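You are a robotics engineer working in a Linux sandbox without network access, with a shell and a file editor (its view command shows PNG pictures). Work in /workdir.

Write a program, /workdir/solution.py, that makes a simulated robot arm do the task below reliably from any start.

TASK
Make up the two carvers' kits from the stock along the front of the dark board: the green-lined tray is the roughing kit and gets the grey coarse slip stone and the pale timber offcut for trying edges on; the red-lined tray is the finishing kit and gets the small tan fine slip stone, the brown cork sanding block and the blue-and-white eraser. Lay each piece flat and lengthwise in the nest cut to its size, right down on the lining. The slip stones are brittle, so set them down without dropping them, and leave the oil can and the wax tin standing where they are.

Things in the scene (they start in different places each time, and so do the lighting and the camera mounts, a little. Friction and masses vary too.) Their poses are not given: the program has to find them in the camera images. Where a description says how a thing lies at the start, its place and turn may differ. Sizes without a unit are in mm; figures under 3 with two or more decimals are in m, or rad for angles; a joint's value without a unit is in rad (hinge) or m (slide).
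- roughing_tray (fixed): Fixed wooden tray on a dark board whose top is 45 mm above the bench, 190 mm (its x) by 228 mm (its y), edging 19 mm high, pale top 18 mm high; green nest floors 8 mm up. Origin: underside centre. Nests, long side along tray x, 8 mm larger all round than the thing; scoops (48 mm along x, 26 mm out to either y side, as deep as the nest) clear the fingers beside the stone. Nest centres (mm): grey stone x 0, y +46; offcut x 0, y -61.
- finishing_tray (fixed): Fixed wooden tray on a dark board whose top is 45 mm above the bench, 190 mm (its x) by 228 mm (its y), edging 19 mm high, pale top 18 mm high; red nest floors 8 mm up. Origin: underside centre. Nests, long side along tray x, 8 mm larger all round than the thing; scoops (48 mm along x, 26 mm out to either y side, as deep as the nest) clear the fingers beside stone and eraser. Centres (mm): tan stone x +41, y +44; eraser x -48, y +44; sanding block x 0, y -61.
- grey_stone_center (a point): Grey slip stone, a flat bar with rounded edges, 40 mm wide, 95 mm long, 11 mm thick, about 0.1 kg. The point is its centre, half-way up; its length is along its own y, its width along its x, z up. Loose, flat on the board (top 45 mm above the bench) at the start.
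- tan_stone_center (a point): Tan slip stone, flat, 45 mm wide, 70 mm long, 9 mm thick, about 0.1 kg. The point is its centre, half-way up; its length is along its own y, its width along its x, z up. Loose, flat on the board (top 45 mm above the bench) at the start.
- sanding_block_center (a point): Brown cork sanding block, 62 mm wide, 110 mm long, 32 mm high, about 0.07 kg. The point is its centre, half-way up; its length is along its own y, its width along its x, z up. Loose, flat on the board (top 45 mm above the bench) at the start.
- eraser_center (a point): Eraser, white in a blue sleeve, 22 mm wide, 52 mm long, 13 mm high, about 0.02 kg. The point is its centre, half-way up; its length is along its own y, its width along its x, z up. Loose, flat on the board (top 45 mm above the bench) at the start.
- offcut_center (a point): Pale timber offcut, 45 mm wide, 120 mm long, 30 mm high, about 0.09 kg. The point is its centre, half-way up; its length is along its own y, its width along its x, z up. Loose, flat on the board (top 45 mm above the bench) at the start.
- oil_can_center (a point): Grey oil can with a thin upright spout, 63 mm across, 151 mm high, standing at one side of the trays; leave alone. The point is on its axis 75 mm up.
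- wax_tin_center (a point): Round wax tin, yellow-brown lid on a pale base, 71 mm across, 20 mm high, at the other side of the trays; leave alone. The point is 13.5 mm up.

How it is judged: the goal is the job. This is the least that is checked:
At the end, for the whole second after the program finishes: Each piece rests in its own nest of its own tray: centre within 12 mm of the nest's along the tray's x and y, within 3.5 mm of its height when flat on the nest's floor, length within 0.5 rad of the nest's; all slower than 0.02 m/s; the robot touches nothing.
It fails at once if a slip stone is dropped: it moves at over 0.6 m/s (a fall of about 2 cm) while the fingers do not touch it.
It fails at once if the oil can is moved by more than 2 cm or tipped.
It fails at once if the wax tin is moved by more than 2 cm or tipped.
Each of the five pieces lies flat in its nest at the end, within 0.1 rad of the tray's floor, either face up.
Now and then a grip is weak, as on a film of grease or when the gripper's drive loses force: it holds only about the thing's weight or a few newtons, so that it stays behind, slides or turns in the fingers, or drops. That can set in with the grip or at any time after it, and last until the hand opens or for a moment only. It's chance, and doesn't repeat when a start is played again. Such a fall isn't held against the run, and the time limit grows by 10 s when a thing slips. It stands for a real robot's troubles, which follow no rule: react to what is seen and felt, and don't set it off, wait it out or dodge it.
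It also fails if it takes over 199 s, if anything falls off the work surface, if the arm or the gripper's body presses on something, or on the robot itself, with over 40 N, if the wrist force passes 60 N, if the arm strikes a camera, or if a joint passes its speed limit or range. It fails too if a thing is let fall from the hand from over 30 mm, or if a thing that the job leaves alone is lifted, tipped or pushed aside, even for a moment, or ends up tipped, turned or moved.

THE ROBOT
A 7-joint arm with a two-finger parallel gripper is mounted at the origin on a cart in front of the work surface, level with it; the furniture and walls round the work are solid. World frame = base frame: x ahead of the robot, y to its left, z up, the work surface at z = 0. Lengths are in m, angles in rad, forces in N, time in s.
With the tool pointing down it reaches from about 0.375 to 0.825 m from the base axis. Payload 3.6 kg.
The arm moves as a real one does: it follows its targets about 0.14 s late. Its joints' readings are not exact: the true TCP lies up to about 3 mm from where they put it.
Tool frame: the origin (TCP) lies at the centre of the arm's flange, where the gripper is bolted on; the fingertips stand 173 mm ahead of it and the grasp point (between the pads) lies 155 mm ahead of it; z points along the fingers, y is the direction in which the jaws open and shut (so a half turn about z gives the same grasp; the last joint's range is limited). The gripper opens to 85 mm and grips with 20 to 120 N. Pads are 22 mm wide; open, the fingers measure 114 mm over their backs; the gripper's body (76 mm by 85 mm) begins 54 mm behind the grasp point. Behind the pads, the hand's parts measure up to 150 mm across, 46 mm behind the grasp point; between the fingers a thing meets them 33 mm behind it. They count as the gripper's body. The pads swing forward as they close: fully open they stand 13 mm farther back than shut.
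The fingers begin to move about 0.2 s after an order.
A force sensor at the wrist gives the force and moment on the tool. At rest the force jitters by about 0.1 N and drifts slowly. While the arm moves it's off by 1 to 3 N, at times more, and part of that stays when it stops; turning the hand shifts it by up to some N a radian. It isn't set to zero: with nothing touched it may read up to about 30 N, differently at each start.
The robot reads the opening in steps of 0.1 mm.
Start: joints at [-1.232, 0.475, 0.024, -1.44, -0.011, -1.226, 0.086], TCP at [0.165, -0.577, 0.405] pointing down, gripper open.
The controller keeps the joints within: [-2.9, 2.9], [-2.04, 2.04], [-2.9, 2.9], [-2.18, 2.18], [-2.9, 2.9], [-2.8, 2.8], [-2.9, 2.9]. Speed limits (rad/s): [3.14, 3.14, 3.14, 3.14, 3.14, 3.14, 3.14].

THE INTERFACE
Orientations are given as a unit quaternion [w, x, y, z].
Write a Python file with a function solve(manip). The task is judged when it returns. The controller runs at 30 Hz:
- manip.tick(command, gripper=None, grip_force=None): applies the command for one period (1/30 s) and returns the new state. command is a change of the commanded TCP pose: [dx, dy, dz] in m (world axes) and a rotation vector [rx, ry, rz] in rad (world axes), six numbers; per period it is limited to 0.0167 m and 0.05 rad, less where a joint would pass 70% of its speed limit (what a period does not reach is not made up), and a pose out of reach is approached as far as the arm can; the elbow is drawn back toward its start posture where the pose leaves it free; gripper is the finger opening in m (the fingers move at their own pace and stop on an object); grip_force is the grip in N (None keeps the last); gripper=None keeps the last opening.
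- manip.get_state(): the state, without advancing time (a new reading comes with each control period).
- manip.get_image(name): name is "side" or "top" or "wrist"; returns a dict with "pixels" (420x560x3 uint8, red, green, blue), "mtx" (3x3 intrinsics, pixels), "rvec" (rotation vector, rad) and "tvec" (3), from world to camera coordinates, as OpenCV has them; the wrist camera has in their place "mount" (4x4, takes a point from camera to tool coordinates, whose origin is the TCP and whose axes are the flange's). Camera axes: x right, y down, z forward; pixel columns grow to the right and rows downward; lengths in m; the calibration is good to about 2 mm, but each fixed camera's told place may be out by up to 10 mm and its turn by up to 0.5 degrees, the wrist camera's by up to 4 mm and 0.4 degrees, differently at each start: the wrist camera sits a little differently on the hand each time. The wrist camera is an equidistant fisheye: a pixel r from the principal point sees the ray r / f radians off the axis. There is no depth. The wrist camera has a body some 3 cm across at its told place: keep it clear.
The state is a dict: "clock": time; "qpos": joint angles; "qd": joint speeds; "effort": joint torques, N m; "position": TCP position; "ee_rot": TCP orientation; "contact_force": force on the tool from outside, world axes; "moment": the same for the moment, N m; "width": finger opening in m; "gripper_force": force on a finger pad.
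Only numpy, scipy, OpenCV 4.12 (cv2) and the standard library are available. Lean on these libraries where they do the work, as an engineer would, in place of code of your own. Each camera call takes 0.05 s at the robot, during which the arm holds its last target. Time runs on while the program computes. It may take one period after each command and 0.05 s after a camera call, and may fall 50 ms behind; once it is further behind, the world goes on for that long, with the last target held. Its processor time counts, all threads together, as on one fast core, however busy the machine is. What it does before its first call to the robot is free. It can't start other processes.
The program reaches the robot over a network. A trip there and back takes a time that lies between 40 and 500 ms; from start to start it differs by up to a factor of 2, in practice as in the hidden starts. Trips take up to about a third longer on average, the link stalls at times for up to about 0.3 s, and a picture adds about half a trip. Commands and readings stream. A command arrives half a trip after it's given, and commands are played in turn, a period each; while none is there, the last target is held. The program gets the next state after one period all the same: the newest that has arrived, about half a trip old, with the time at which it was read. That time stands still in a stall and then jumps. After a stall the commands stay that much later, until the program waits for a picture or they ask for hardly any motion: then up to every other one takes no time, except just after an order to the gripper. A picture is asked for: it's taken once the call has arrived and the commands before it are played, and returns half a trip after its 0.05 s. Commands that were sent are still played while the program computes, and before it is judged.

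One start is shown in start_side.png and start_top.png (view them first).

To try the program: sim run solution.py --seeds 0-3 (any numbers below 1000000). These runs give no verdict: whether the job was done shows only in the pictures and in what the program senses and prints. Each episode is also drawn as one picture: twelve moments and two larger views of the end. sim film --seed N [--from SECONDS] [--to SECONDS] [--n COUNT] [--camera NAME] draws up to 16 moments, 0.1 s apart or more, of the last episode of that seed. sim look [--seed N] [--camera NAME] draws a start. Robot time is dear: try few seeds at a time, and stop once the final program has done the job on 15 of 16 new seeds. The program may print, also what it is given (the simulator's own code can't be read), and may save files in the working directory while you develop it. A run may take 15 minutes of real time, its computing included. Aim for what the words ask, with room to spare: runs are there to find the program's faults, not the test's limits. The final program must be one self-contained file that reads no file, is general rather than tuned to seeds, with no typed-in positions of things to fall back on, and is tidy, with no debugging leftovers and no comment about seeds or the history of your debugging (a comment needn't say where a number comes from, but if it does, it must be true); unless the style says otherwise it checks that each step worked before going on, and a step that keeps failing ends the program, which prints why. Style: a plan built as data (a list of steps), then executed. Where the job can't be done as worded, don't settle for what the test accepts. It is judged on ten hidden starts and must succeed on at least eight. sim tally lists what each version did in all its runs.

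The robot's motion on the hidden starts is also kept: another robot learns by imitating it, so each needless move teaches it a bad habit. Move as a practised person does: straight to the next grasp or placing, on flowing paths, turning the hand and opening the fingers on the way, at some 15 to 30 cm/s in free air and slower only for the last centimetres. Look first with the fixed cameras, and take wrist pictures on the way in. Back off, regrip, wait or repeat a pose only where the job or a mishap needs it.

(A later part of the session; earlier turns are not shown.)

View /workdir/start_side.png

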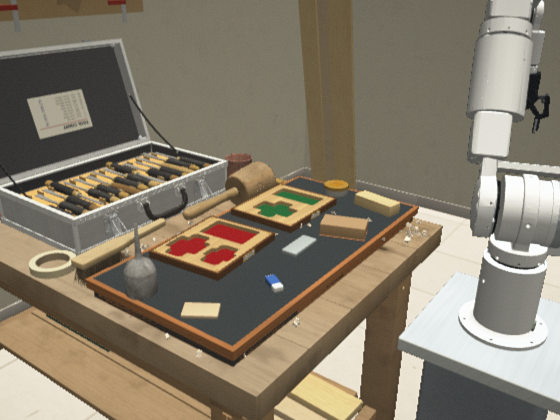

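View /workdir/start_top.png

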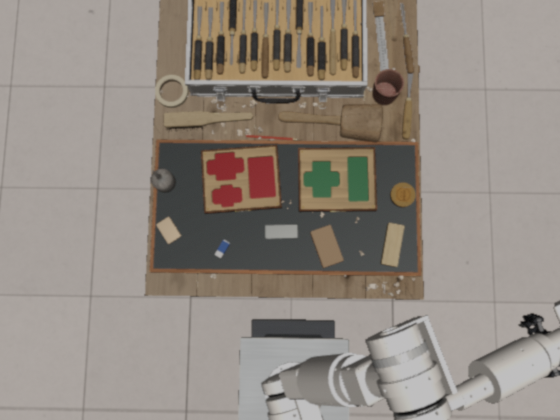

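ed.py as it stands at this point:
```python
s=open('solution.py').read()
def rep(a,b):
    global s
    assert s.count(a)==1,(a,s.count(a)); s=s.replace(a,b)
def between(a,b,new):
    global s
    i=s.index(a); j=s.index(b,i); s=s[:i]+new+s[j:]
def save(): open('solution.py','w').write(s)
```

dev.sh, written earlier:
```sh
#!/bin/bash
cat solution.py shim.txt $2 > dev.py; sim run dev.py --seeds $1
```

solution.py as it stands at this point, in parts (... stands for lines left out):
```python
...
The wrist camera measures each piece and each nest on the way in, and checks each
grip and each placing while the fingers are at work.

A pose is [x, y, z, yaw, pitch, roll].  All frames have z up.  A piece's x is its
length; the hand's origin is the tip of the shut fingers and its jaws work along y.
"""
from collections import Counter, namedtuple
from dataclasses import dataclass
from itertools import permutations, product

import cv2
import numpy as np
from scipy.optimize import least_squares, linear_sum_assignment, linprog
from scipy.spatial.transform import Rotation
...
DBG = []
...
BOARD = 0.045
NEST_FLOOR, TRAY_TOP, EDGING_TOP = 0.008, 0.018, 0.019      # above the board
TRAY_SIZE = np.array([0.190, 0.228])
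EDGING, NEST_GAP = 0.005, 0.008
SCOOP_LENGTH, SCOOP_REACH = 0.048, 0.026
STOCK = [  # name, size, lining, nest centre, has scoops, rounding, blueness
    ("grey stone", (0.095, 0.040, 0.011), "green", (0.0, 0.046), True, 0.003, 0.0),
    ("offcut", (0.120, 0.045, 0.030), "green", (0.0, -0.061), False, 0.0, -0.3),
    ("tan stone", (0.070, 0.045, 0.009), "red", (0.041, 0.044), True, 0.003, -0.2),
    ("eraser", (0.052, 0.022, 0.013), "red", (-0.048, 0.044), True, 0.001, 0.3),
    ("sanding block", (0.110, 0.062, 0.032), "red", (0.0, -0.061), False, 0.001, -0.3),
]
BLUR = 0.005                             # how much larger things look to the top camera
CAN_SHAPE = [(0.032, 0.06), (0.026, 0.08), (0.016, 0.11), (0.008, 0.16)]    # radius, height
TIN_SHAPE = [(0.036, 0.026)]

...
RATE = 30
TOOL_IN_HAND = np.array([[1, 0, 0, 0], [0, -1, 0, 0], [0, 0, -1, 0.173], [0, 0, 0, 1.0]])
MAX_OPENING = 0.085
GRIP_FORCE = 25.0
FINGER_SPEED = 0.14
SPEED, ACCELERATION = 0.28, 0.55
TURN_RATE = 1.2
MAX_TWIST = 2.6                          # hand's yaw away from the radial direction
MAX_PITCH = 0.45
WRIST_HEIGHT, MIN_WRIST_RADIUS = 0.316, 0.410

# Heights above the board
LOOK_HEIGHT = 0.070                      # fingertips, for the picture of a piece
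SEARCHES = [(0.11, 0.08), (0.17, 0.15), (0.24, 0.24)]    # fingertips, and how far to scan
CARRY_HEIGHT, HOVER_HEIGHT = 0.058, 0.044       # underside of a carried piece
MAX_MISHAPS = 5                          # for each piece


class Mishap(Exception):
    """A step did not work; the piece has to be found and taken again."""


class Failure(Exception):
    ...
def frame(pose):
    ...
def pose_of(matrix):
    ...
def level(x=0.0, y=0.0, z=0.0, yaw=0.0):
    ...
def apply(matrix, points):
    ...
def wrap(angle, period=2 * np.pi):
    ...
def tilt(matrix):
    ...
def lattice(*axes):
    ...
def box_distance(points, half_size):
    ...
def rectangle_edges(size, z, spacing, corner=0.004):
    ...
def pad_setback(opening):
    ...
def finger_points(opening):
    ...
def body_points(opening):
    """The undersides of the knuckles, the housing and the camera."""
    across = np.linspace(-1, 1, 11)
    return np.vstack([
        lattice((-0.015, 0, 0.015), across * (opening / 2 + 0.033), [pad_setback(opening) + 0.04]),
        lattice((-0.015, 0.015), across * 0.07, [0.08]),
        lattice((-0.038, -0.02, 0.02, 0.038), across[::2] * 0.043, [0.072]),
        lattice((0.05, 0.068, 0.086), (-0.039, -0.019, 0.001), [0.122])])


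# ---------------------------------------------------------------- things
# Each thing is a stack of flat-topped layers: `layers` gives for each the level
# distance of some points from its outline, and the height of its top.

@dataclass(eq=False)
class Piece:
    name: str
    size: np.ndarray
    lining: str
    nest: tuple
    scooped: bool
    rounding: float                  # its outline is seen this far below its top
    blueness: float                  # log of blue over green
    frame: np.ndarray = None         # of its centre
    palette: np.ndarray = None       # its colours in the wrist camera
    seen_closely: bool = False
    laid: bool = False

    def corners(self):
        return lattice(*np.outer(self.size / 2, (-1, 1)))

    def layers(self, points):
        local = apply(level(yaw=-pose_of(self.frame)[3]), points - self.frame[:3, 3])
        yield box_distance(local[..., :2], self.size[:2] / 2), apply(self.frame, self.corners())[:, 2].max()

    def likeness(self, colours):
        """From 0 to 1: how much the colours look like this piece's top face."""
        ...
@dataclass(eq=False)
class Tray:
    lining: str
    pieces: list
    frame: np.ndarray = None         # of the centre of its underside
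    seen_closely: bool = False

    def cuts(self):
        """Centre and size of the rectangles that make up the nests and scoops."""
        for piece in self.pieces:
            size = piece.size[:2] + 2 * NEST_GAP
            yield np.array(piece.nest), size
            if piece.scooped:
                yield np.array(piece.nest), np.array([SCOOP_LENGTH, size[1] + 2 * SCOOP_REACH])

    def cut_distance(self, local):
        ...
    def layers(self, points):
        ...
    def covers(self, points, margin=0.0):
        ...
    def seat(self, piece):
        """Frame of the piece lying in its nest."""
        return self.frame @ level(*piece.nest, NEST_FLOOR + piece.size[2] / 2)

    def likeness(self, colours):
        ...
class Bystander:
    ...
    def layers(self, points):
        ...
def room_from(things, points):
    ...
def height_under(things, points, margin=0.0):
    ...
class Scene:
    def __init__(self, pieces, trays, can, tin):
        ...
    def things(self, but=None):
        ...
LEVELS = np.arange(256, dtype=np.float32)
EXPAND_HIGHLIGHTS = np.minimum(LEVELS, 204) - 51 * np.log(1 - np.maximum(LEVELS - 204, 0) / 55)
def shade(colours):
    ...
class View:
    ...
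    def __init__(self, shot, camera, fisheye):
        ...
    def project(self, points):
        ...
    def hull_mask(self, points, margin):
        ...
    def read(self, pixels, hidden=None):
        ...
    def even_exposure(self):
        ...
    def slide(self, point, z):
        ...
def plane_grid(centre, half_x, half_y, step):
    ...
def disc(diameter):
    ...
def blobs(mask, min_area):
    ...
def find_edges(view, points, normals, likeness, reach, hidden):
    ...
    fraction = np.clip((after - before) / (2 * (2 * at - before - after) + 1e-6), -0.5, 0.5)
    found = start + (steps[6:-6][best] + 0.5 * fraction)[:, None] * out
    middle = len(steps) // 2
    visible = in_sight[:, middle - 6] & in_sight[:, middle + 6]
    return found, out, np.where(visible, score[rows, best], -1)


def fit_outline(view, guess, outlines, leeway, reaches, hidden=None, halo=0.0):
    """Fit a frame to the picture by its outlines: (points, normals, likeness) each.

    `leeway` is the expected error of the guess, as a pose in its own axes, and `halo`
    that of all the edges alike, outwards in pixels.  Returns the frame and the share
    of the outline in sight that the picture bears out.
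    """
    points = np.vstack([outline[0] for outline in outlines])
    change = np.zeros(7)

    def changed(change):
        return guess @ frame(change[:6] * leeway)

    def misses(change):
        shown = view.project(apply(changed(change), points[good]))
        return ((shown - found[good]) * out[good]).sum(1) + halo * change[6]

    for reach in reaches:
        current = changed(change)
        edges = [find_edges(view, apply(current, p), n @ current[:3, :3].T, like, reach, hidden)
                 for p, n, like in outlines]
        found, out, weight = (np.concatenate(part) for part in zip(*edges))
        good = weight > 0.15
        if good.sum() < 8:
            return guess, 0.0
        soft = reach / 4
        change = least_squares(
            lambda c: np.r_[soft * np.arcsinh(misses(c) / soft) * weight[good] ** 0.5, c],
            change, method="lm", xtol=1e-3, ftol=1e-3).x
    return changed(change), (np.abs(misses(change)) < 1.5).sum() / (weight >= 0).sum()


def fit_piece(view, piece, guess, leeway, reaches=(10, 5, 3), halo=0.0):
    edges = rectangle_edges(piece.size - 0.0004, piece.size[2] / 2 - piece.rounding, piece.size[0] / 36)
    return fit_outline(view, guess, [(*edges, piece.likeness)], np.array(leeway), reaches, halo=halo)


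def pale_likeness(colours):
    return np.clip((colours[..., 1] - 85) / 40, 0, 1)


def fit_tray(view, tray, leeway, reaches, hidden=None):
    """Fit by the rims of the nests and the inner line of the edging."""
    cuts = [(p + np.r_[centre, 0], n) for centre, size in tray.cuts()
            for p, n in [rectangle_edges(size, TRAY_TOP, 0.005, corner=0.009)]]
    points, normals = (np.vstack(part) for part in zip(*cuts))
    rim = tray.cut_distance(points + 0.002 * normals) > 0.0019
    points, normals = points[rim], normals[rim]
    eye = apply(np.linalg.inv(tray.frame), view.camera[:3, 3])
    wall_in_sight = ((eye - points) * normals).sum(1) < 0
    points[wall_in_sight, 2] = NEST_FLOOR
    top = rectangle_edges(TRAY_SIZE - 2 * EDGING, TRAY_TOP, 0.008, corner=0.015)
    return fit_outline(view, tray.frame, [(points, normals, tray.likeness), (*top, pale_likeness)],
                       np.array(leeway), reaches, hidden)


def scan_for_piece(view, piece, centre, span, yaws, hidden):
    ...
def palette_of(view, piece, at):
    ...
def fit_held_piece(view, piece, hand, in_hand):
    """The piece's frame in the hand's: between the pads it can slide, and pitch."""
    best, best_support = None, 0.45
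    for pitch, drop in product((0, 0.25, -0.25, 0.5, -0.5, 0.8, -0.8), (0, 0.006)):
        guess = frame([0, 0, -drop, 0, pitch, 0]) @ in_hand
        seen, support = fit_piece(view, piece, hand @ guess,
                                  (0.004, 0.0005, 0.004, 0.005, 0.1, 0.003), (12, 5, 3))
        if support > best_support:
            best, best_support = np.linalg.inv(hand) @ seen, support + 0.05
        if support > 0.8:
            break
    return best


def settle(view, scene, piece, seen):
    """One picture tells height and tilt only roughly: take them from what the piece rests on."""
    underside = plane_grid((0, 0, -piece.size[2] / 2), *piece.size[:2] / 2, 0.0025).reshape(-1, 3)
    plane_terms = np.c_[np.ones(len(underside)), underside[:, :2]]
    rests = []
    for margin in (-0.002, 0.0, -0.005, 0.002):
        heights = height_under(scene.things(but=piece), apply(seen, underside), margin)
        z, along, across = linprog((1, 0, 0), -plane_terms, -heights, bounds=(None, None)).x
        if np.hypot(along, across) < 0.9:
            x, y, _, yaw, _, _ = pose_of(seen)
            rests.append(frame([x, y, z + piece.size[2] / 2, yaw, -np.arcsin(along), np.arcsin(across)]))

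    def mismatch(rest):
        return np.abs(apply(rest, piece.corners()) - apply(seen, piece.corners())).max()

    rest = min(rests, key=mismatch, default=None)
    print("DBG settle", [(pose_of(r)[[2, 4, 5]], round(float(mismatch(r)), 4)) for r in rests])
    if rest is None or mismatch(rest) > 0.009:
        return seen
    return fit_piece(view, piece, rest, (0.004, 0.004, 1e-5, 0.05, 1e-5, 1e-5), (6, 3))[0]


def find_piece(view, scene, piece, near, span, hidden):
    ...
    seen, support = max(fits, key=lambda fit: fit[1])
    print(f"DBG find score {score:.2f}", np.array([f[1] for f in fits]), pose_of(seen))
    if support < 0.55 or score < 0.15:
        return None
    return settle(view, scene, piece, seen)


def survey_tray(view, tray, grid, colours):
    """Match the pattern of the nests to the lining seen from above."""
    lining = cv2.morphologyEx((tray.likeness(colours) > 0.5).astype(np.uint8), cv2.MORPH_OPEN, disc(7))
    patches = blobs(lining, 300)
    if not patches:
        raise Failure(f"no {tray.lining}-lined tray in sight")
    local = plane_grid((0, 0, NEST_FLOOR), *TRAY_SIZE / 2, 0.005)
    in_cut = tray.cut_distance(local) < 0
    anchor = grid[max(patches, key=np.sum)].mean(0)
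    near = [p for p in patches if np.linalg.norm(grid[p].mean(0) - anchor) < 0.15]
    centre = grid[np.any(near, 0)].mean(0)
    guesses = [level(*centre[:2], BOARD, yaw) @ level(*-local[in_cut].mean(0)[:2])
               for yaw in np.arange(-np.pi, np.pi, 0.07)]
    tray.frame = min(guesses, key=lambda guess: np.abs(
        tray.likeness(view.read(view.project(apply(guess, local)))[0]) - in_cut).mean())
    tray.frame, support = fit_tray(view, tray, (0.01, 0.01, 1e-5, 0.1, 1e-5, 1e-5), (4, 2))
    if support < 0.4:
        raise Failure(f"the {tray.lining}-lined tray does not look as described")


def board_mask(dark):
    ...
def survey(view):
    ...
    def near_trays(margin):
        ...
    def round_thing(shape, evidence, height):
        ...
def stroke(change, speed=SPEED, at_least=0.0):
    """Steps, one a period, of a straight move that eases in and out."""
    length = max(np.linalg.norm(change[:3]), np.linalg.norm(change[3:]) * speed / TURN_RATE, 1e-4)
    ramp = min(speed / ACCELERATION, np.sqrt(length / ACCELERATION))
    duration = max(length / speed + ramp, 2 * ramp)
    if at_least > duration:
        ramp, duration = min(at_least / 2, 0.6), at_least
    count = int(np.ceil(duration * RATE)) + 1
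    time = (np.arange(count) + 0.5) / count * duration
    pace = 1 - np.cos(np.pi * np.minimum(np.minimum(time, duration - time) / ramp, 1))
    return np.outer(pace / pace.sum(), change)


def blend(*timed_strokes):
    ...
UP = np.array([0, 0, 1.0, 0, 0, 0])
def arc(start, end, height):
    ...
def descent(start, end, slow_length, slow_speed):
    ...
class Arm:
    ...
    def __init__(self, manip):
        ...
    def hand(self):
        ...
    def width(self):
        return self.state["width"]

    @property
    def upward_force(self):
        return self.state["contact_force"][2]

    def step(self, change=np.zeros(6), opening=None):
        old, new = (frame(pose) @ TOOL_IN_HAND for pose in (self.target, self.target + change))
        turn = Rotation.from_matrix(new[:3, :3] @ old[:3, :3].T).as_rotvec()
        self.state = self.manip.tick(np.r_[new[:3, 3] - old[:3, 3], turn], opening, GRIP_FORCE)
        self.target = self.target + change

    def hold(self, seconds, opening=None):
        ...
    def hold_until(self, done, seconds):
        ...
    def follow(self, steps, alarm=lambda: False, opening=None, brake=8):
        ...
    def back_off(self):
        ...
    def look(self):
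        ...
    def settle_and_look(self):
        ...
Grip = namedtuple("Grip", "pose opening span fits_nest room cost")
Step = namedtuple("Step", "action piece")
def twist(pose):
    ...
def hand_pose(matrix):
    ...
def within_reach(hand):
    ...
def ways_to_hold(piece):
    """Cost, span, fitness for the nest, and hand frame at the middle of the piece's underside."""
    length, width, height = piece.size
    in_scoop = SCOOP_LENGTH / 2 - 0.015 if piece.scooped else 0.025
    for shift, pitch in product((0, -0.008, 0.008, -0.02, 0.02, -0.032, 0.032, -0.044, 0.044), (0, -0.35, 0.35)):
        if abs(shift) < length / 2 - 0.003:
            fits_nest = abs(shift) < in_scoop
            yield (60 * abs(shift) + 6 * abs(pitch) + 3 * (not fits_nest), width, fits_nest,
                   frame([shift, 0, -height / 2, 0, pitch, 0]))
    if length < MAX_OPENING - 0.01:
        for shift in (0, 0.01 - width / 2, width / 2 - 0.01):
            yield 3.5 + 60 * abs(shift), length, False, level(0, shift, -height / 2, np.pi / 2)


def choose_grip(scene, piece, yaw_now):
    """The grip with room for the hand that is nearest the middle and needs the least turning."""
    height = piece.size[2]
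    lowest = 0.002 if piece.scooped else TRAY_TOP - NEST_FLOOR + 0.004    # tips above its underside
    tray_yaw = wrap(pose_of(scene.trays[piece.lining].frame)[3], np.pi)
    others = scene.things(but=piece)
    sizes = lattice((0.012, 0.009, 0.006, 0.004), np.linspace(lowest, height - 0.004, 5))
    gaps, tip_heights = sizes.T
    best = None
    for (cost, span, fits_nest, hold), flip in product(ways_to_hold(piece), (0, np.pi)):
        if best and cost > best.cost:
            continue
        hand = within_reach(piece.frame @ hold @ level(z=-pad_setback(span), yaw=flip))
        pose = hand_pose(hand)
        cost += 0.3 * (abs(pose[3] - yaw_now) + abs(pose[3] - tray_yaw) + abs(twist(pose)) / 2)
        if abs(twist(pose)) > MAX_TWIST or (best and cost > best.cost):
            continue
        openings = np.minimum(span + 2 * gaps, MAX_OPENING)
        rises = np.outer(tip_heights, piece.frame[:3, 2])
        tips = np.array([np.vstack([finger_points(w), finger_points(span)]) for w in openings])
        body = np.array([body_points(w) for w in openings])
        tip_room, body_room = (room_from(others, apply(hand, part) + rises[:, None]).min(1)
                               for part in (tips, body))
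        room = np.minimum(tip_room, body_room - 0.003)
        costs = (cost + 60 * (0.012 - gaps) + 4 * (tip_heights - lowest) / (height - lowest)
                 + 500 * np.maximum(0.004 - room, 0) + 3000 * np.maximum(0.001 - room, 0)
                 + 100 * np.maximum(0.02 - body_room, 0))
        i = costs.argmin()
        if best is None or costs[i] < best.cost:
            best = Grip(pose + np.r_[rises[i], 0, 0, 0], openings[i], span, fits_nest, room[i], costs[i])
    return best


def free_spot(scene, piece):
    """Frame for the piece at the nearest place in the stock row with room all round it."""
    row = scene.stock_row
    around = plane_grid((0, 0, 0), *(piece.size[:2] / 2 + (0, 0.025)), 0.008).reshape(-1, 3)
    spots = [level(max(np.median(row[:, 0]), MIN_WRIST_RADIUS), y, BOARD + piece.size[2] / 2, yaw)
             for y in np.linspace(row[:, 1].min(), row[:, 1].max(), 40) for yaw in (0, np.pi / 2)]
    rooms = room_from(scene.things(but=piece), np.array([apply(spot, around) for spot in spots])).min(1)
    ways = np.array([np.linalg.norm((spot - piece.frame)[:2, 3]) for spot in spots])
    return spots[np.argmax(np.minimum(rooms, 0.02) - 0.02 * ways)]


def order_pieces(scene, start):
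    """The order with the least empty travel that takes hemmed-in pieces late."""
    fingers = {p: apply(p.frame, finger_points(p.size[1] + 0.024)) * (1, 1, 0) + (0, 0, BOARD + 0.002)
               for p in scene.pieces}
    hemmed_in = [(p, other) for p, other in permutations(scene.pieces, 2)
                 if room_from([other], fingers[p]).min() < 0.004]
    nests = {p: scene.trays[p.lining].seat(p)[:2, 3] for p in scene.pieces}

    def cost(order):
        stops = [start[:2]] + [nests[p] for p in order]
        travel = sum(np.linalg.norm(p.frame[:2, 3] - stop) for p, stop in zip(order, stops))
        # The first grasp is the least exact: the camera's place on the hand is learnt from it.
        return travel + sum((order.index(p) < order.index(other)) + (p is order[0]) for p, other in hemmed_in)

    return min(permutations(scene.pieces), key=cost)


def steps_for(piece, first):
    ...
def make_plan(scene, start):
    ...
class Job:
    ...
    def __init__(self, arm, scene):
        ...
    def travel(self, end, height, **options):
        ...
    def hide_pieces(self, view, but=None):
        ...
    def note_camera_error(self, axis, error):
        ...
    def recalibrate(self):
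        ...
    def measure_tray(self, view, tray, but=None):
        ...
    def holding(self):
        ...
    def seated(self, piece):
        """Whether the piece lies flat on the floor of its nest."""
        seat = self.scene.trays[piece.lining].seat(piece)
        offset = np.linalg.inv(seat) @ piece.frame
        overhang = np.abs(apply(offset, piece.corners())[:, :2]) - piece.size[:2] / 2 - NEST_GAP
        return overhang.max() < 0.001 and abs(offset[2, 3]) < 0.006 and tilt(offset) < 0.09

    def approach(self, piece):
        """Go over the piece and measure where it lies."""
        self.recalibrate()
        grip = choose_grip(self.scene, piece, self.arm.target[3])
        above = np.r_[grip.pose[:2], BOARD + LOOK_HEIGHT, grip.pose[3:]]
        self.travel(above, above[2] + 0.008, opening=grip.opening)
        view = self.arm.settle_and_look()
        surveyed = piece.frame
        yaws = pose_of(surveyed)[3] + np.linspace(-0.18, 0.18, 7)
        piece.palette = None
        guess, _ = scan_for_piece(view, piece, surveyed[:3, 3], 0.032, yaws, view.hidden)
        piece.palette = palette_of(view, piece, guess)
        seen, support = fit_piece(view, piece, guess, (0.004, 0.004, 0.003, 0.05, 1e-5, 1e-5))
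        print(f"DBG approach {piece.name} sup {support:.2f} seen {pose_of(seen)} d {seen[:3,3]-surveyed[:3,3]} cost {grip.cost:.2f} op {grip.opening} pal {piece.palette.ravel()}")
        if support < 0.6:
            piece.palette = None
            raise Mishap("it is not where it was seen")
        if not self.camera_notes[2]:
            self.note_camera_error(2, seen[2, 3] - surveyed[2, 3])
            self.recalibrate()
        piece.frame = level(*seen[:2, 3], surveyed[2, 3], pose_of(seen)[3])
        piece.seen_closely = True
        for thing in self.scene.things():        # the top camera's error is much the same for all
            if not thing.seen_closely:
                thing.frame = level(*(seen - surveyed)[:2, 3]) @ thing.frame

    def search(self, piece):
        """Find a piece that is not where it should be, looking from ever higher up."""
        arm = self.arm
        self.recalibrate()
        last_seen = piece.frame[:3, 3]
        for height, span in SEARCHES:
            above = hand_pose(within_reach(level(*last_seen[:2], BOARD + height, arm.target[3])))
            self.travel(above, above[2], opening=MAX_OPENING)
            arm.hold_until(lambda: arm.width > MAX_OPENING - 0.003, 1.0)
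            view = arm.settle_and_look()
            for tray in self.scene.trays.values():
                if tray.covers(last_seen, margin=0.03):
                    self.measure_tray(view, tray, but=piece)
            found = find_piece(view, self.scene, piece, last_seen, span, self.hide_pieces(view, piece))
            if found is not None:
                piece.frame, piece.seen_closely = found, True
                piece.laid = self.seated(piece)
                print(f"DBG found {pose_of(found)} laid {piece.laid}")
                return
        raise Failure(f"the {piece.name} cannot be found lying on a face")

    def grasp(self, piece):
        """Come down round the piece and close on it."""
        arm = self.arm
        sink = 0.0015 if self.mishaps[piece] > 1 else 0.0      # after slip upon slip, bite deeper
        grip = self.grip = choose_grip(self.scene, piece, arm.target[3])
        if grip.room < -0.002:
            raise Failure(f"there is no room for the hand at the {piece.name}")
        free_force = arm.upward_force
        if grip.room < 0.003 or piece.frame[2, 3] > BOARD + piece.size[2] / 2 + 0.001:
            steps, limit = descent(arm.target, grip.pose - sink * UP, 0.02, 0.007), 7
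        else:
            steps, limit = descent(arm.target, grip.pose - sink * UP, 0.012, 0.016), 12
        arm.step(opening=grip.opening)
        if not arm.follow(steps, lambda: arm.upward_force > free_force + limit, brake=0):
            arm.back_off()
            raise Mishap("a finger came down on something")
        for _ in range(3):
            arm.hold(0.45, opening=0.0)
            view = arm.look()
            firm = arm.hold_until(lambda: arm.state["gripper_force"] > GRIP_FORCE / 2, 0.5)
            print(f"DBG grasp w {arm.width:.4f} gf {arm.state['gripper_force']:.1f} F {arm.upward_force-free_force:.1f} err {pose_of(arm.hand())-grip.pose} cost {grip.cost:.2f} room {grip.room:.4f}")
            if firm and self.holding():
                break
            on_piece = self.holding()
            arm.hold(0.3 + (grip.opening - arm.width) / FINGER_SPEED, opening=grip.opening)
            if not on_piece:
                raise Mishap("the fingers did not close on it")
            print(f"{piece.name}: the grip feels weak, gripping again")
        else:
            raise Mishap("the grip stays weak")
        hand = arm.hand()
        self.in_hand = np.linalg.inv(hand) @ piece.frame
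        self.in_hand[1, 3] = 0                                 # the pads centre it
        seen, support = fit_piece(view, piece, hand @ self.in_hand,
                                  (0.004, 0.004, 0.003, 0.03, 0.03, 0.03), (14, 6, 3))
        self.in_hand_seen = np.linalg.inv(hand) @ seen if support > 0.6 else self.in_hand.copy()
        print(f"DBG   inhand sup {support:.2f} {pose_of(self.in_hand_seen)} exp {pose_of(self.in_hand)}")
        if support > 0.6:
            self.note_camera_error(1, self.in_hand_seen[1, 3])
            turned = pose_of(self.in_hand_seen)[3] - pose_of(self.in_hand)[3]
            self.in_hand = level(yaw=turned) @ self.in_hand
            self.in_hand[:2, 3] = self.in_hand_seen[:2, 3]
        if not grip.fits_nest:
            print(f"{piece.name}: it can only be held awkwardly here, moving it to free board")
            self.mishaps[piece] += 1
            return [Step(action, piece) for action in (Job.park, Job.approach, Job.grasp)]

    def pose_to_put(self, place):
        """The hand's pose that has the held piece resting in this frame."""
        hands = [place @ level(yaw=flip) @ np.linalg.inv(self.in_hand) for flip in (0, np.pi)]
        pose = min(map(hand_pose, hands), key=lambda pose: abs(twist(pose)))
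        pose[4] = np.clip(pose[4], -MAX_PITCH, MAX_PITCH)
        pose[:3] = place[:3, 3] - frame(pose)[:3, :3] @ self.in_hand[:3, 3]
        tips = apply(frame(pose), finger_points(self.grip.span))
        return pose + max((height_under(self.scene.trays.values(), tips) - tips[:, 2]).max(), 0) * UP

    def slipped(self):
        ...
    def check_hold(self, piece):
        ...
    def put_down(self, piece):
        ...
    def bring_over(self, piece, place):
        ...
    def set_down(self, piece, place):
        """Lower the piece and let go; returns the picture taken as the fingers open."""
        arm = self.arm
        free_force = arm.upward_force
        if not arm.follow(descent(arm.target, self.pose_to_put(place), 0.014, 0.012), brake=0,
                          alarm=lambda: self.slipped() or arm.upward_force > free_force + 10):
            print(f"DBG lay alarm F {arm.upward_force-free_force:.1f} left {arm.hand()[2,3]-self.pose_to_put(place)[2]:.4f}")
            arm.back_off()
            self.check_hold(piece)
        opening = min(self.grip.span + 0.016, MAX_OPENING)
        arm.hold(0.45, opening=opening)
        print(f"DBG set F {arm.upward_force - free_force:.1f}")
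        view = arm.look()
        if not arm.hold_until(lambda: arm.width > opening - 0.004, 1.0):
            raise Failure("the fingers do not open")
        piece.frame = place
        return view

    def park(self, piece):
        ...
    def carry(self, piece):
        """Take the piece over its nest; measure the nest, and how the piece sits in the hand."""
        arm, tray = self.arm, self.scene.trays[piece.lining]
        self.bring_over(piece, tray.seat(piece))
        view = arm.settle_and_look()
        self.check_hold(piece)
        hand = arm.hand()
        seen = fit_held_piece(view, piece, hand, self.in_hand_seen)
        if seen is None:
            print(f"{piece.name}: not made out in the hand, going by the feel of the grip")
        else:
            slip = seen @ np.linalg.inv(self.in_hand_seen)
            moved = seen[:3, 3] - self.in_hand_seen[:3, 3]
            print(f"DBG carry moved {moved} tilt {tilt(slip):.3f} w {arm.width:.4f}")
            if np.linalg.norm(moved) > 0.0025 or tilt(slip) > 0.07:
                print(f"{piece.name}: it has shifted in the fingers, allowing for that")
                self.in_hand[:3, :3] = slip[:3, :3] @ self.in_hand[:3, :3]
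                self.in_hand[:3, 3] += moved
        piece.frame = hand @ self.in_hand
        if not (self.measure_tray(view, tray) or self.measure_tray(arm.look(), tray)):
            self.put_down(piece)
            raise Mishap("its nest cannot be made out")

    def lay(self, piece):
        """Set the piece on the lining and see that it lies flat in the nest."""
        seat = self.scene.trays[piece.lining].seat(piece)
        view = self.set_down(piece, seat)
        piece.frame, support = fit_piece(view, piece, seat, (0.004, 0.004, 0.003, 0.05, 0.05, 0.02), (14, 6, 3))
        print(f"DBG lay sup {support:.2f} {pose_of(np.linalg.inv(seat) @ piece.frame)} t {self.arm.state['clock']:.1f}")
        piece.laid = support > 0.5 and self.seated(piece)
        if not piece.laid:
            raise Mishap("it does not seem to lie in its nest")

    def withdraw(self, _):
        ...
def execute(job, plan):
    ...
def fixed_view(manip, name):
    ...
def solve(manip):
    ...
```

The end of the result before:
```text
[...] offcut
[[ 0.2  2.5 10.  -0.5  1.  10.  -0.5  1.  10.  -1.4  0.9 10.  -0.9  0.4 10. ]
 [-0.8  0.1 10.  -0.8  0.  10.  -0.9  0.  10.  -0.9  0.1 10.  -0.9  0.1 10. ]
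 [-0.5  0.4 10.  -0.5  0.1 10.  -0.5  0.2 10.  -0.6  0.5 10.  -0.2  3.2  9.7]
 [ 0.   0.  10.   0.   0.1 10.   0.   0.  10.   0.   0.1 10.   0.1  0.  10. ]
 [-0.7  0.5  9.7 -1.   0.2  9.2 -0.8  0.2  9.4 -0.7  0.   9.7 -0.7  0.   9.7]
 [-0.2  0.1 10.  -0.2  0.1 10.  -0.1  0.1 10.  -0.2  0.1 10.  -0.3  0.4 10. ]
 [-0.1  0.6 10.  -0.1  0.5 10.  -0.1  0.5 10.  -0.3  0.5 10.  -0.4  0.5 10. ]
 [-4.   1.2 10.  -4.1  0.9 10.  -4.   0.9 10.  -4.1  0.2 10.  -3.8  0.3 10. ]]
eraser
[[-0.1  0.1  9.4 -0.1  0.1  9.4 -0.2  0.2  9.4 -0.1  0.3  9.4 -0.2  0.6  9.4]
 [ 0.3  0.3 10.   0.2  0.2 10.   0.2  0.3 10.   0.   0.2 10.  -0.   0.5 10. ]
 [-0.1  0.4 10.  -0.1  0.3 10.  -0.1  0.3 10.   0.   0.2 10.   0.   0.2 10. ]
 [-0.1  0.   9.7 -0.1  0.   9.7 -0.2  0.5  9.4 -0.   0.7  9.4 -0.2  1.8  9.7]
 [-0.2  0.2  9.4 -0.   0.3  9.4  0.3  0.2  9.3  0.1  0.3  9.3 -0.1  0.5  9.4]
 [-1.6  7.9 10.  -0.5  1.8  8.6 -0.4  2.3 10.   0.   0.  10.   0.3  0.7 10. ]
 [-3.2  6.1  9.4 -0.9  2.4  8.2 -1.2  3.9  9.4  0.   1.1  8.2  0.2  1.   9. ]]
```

```bash
cd /workdir; cat > edit.py <<'E'
from ed import *
rep("reaches, hidden=None, halo=0.0):","reaches, hidden=None):")
rep('''axes, and `halo`
    that of all the edges alike, outwards in pixels.  Returns the frame and the share
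    of the outline in sight that the picture bears out.''','''axes.  Returns
    the frame and its support: the share of the outline in sight that the picture bears out.''')
rep("np.zeros(7)","np.zeros(6)");rep("change[:6] * leeway","change * leeway");rep(" + halo * change[6]","")
between("def fit_piece","def pale_likeness",'''def fit_piece(view, piece, guess, leeway, reaches=(10, 5, 3)):
    return fit_outline(view, guess, [(*piece.outline(), piece.likeness)], np.array(leeway), reaches)


''')
rep("(0.004, 0.0005, 0.004, 0.005, 0.1, 0.003)","(0.0007, 0.0003, 0.004, 0.005, 0.1, 0.003)")
rep("    name: str\n    size: np.ndarray\n","    name: str\n    flat_size: np.ndarray            # length, width, height\n")
rep("    laid: bool = False\n","""    on_side: bool = False
    laid: bool = False

    @property
    def size(self):
        return self.flat_size[[0, 2, 1]] if self.on_side else self.flat_size

    def outline(self):
        return rectangle_edges(self.size - 0.0004, self.size[2] / 2 - self.rounding, self.size[0] / 36)
""")
rep("size = piece.size[:2] + 2 * NEST_GAP","size = piece.flat_size[:2] + 2 * NEST_GAP")
rep("NEST_FLOOR + piece.size[2] / 2)","NEST_FLOOR + piece.flat_size[2] / 2)")
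rep("from dataclasses import dataclass","from dataclasses import dataclass, replace")
rep("(-0.048, 0.044), True, 0.001","(-0.048, 0.044), True, 0.002")
between("def settle(","def survey_tray",'''def settle(view, others, piece, seen):
    """One picture tells height and tilt only roughly: take them from what the piece
    would rest on.  None if it cannot rest anything like this."""
    underside = plane_grid((0, 0, -piece.size[2] / 2), *piece.size[:2] / 2, 0.0025).reshape(-1, 3)
    plane_terms = np.c_[np.ones(len(underside)), underside[:, :2]]
    x, y, _, yaw, _, _ = pose_of(seen)
    rests = []
    for margin in (-0.002, 0.0, -0.005, 0.002):
        heights = height_under(others, apply(seen, underside), margin)
        z, along, across = linprog((1, 0, 0), -plane_terms, -heights, bounds=(None, None)).x
        if np.hypot(along, across) < 0.9:
            rests.append(frame([x, y, z + piece.size[2] / 2, yaw, -np.arcsin(along), np.arcsin(across)]))

    def mismatch(rest):
        return np.abs(apply(rest, piece.corners()) - apply(seen, piece.corners())).max()

    rest = min(rests, key=mismatch, default=None)
    print("DBG settle", [(pose_of(r)[[2, 4, 5]], round(float(mismatch(r)), 4)) for r in rests])
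    if rest is None or mismatch(rest) > 0.01:
        return None
    return fit_piece(view, piece, rest, (0.004, 0.004, 1e-5, 0.05, 1e-5, 1e-5), (6, 3))[0]


Sighting = namedtuple("Sighting", "sure score support frame on_side")


def sight_piece(view, others, piece, near, span, hidden):
    """The best match near a point for the piece, lying on the face it is given as."""
    height = piece.size[2]
    centre = np.r_[near[:2], BOARD + NEST_FLOOR + height / 2]
    rough, score = scan_for_piece(view, piece, centre, span, np.arange(0, np.pi, 0.1), hidden)
    to_top = np.array([0, 0, height / 2])
    fits = []
    for rest in (0, TRAY_TOP, 0.032):
        guess = rough.copy()
        guess[:3, 3] = view.slide(rough[:3, 3] + to_top, BOARD + rest + height) - to_top
        fits.append(fit_piece(view, piece, guess, (0.006, 0.006, 0.008, 0.1, 0.2, 0.2), (12, 6, 4, 3)))
    seen, support = max(fits, key=lambda fit: fit[1])
    in_sight = view.read(view.project(apply(seen, piece.outline()[0]))[None])[1].mean()
    print(f"DBG sight side {piece.on_side} score {score:.2f} vis {in_sight:.2f}", np.array([f[1] for f in fits]), pose_of(seen))
    if support < 0.75 or in_sight < 0.7:
        return Sighting(False, score, 0.0, rough, piece.on_side)
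    resting = settle(view, others, piece, seen)
    return Sighting(resting is not None, score, support, seen if resting is None else resting, piece.on_side)


''')
between("    def search(","    def grasp(",'''    def search(self, piece):
        """Find a piece that is not where it should be.  If a look is not conclusive, the
        next is from right over the best match, or from higher up if there is none."""
        arm = self.arm
        self.recalibrate()
        spot, yaw = piece.frame[:3, 3], arm.target[3]
        searches = list(SEARCHES)
        while searches:
            height, span = searches.pop(0)
            above = hand_pose(within_reach(level(*spot[:2], BOARD + height, yaw)))
            self.travel(above, above[2], opening=MAX_OPENING)
            arm.hold_until(lambda: arm.width > MAX_OPENING - 0.003, 1.0)
            view = arm.settle_and_look()
            for tray in self.scene.trays.values():
                if tray.covers(spot, margin=0.03):
                    self.measure_tray(view, tray, but=piece)
            hidden = self.hide_pieces(view, piece)
            if piece.palette is None:            # still untouched, so on the board and not on a tray
                for tray in self.scene.trays.values():
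                    hidden |= view.hull_mask(apply(tray.frame, tray.corners()), 2)
            sides = (False, True) if piece.size[1:].min() > piece.size[1:].max() / 3 else (False,)
            best = max((sight_piece(view, self.scene.things(but=piece), replace(piece, on_side=side),
                                    spot, span, hidden) for side in sides), key=lambda seen: seen[:2])
            if best.sure or (best.support and len(searches) < 2):
                piece.frame, piece.on_side, piece.seen_closely = best.frame, best.on_side, True
                piece.laid = self.seated(piece)
                if piece.palette is None:
                    piece.palette = palette_of(view, piece, piece.frame)
                print(f"DBG found {pose_of(piece.frame)} laid {piece.laid} side {piece.on_side}")
                return
            if best.score > 0.35:
                spot, yaw = best.frame[:3, 3], wrap(pose_of(best.frame)[3], np.pi)
        raise Failure(f"the {piece.name} cannot be found")

''')
rep('''        searches = list(SEARCHES)
        while searches:
            height, span = searches.pop(0)
''','''        for attempt, (height, span) in enumerate(SEARCHES):
''')
rep("(best.support and len(searches) < 2)","(best.support and attempt > 0)")
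rep("""next is from right over the best match, or from higher up if there is none.""","""next is from higher up, right over the best match.""")
rep("SEARCHES = [(0.11, 0.08), (0.17, 0.15), (0.24, 0.24)]    # fingertips, and how far to scan","SEARCHES = [(0.11, 0.09), (0.14, 0.13), (0.24, 0.24), (0.12, 0.08)]    # fingertips; span scanned")
rep("    def cuts(self):","""    def corners(self):
        return lattice(*np.outer(TRAY_SIZE / 2, (-1, 1)), (0, EDGING_TOP))

    def cuts(self):""")
rep("        return overhang.max() < 0.001 and abs(offset[2, 3]) < 0.006 and tilt(offset) < 0.09","        return not piece.on_side and overhang.max() < 0.002 and abs(offset[2, 3]) < 0.004 and tilt(offset) < 0.07")
rep("(0.004, 0.004, 0.003, 0.05, 0.05, 0.02), (14, 6, 3))","(0.004, 0.004, 0.0003, 0.05, 0.005, 0.005), (14, 6, 3))")
rep("            fits_nest = abs(shift) < in_scoop\n","            fits_nest = abs(shift) < in_scoop and not piece.on_side\n")
rep("    if length < MAX_OPENING - 0.01:","    if length < MAX_OPENING - 0.01 and not piece.on_side:")
rep("""    tray_yaw = wrap(""","""    if piece.on_side:
        lowest = 0.7 * height
    tray_yaw = wrap(""")
between("def free_spot","def order_pieces",'''def free_spot(scene, piece):
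    """Frame for the piece at the nearest place in the stock row with room all round it.
    A piece that stands on its side is to lean outwards there, so that it topples flat."""
    length, width, height = piece.size
    pose, yaws, area = level(z=height / 2), (0, np.pi / 2), (length / 2, width / 2 + 0.025)
    if piece.on_side:
        pose = level(y=height / 2) @ frame([0, 0, 0, 0, 0, TOPPLE]) @ level(0, width / 2, height / 2)
        yaws, area = (np.pi / 2,), (length / 2, 0.07)
    row = scene.stock_row
    spots = [level(max(np.median(row[:, 0]), MIN_WRIST_RADIUS), y, BOARD, yaw)
             for y in np.linspace(row[:, 1].min(), row[:, 1].max(), 40) for yaw in yaws]
    around = plane_grid((0, 0, 0.002), *area, 0.008).reshape(-1, 3)
    rooms = room_from(scene.things(but=piece), np.array([apply(spot, around) for spot in spots])).min(1)
    ways = np.array([np.linalg.norm((spot - piece.frame)[:2, 3]) for spot in spots])
    return spots[np.argmax(np.minimum(rooms, 0.02) - 0.02 * ways)] @ pose


''')
rep("MAX_PITCH = 0.45\n","MAX_PITCH = 0.45\n")
rep("MAX_MISHAPS =","TOPPLE = 0.75                            # lean at which a piece on its side falls flat\nMAX_MISHAPS =")
rep("(Job.park, Job.approach, Job.grasp)","(Job.park, Job.search, Job.grasp)")
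rep("it can only be held awkwardly here, moving it to free board","it cannot go into its nest held like this, moving it to free board")
rep("finger_points(self.grip.span))\n        return pose + max((height_under(self.scene.trays.values(), tips)","np.vstack([finger_points(self.grip.span), finger_points(self.release_opening())]))\n        return pose + max((height_under(self.scene.trays.values(), tips)")
rep("opening = min(self.grip.span + 0.016, MAX_OPENING)","opening = self.release_opening()")
rep("    def pose_to_put","    def release_opening(self):\n        return min(self.grip.span + 0.016, MAX_OPENING)\n\n    def pose_to_put")
rep("np.linalg.norm(change[3:]) * speed / TURN_RATE","np.linalg.norm(change[3:] * (1, 2, 2)) * speed / TURN_RATE")
rep("""        piece.palette = None
        guess, _ = scan""","""        guess, _ = scan""")
rep("if np.linalg.norm(moved) > 0.0025 or","if np.linalg.norm(moved) > 0.002 or")
save()
E
python3 edit.py; grep -n "(best.support" solution.py
cat > side.txt <<'E'
_done=set(); _carry=Job.carry
def carry(self,piece):
    if piece.name not in _done and 'stone' not in piece.name:
        _done.add(piece.name); print('INJECT side',piece.name)
        arm=self.arm; z=arm.target[2]
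        above=np.r_[arm.target[:2],BOARD+.1,arm.target[3:]]; self.travel(above,BOARD+.1)
        spot=free_spot(self.scene,replace(piece,on_side=False) if 0 else piece)
        e=np.r_[arm.target[:2],BOARD+piece.size[1]/2+.018,np.pi/2,0,1.3]; e[0]=max(e[0]-.02,.41)
        a=e.copy(); a[2]=BOARD+.1; arm.follow(stroke(a-arm.target,.2)); 
        e[2]=BOARD+(.062 if piece.size[1]>.03 else .04); arm.follow(stroke(e-arm.target)); arm.hold(.3)
        arm.hold(.9,opening=piece.size[1]+.008); arm.follow(stroke(.07*UP))
        piece.frame=level(*e[:3]); raise Mishap('injected')
    return _carry(self,piece)
Job.carry=carry
E
./dev.sh 9 side.txt > log3.txt;  grep -v -E "inhand|tray sup|approach" log3.txt | cut -c1-200
```

```text
971:            if best.sure or (best.support and attempt > 0):
seed 9: stopped at 33.87 s: the arm or the gripper's body pressed on something with over 40 N (gripper body on roughing_tray_c4) (33.87 s, 0.36 s of it while the program computed)
  peaks (forces smoothed over 0.04 s; joint_speed as a share of its limit): {'wrist_N': 43.74, 'joint_speed': 0.43}
  printed:
    DBG grasp w 0.0444 gf 27.1 F -1.1 err [ 0.0013 -0.0002  0.0001 -0.0003 -0.0027  0.001 ] cost 0.22 room 0.0318
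    INJECT side offcut
    offcut, carry: injected
    DBG t 11.8583 [ 0.41   -0.2888  0.107   0.      0.      0.    ]
    DBG sight side False score 0.89 vis 1.00 [1. 1. 1.] [ 0.3845 -0.2908  0.0604  1.6172 -0.0068  0.0068]
    DBG settle [(array([0.06, 0.  , 0.  ]), 0.0009), (array([0.06, 0.  , 0.  ]), 0.0009), (array([0.06, 0.  , 0.  ]), 0.0009), (array([0.06, 0.  , 0.  ]), 0.0009)]
    DBG sight side True score 0.68 vis 1.00 [0.5769 0.4487 0.3462] [ 0.3789 -0.2879  0.0612  1.586  -0.1079  0.0374]
    DBG found [ 0.3846 -0.2909  0.06    1.6189 -0.      0.    ] laid False side False
    DBG grasp w 0.0444 gf 27.8 F 6.9 err [ 0.0007 -0.0001  0.0002 -0.0005  0.0003 -0.0011] cost 0.80 room 0.0672
    DBG carry moved [-0.0001  0.     -0.0008] tilt 0.001 w 0.0444
    DBG set F 8.3
    DBG lay sup 1.00 [ 0.0006  0.0003  0.0005  0.0028 -0.0036  0.0026] t 22.9
    DBG grasp w 0.0216 gf 1.3 F -0.1 err [-0.      0.0003 -0.0001 -0.     -0.0005  0.0007] cost 0.37 room 0.0332
    eraser: the grip feels weak, gripping again
    DBG grasp w 0.0207 gf 25.2 F 2.5 err [ 0.0001  0.0003  0.      0.0002 -0.0006  0.0006] cost 0.37 room 0.0332
    INJECT side eraser
    /workdir/d/r_010_801.pkl
seed 9 drawn, picture: /workdir/pics/film_18_9.png
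1 run
```

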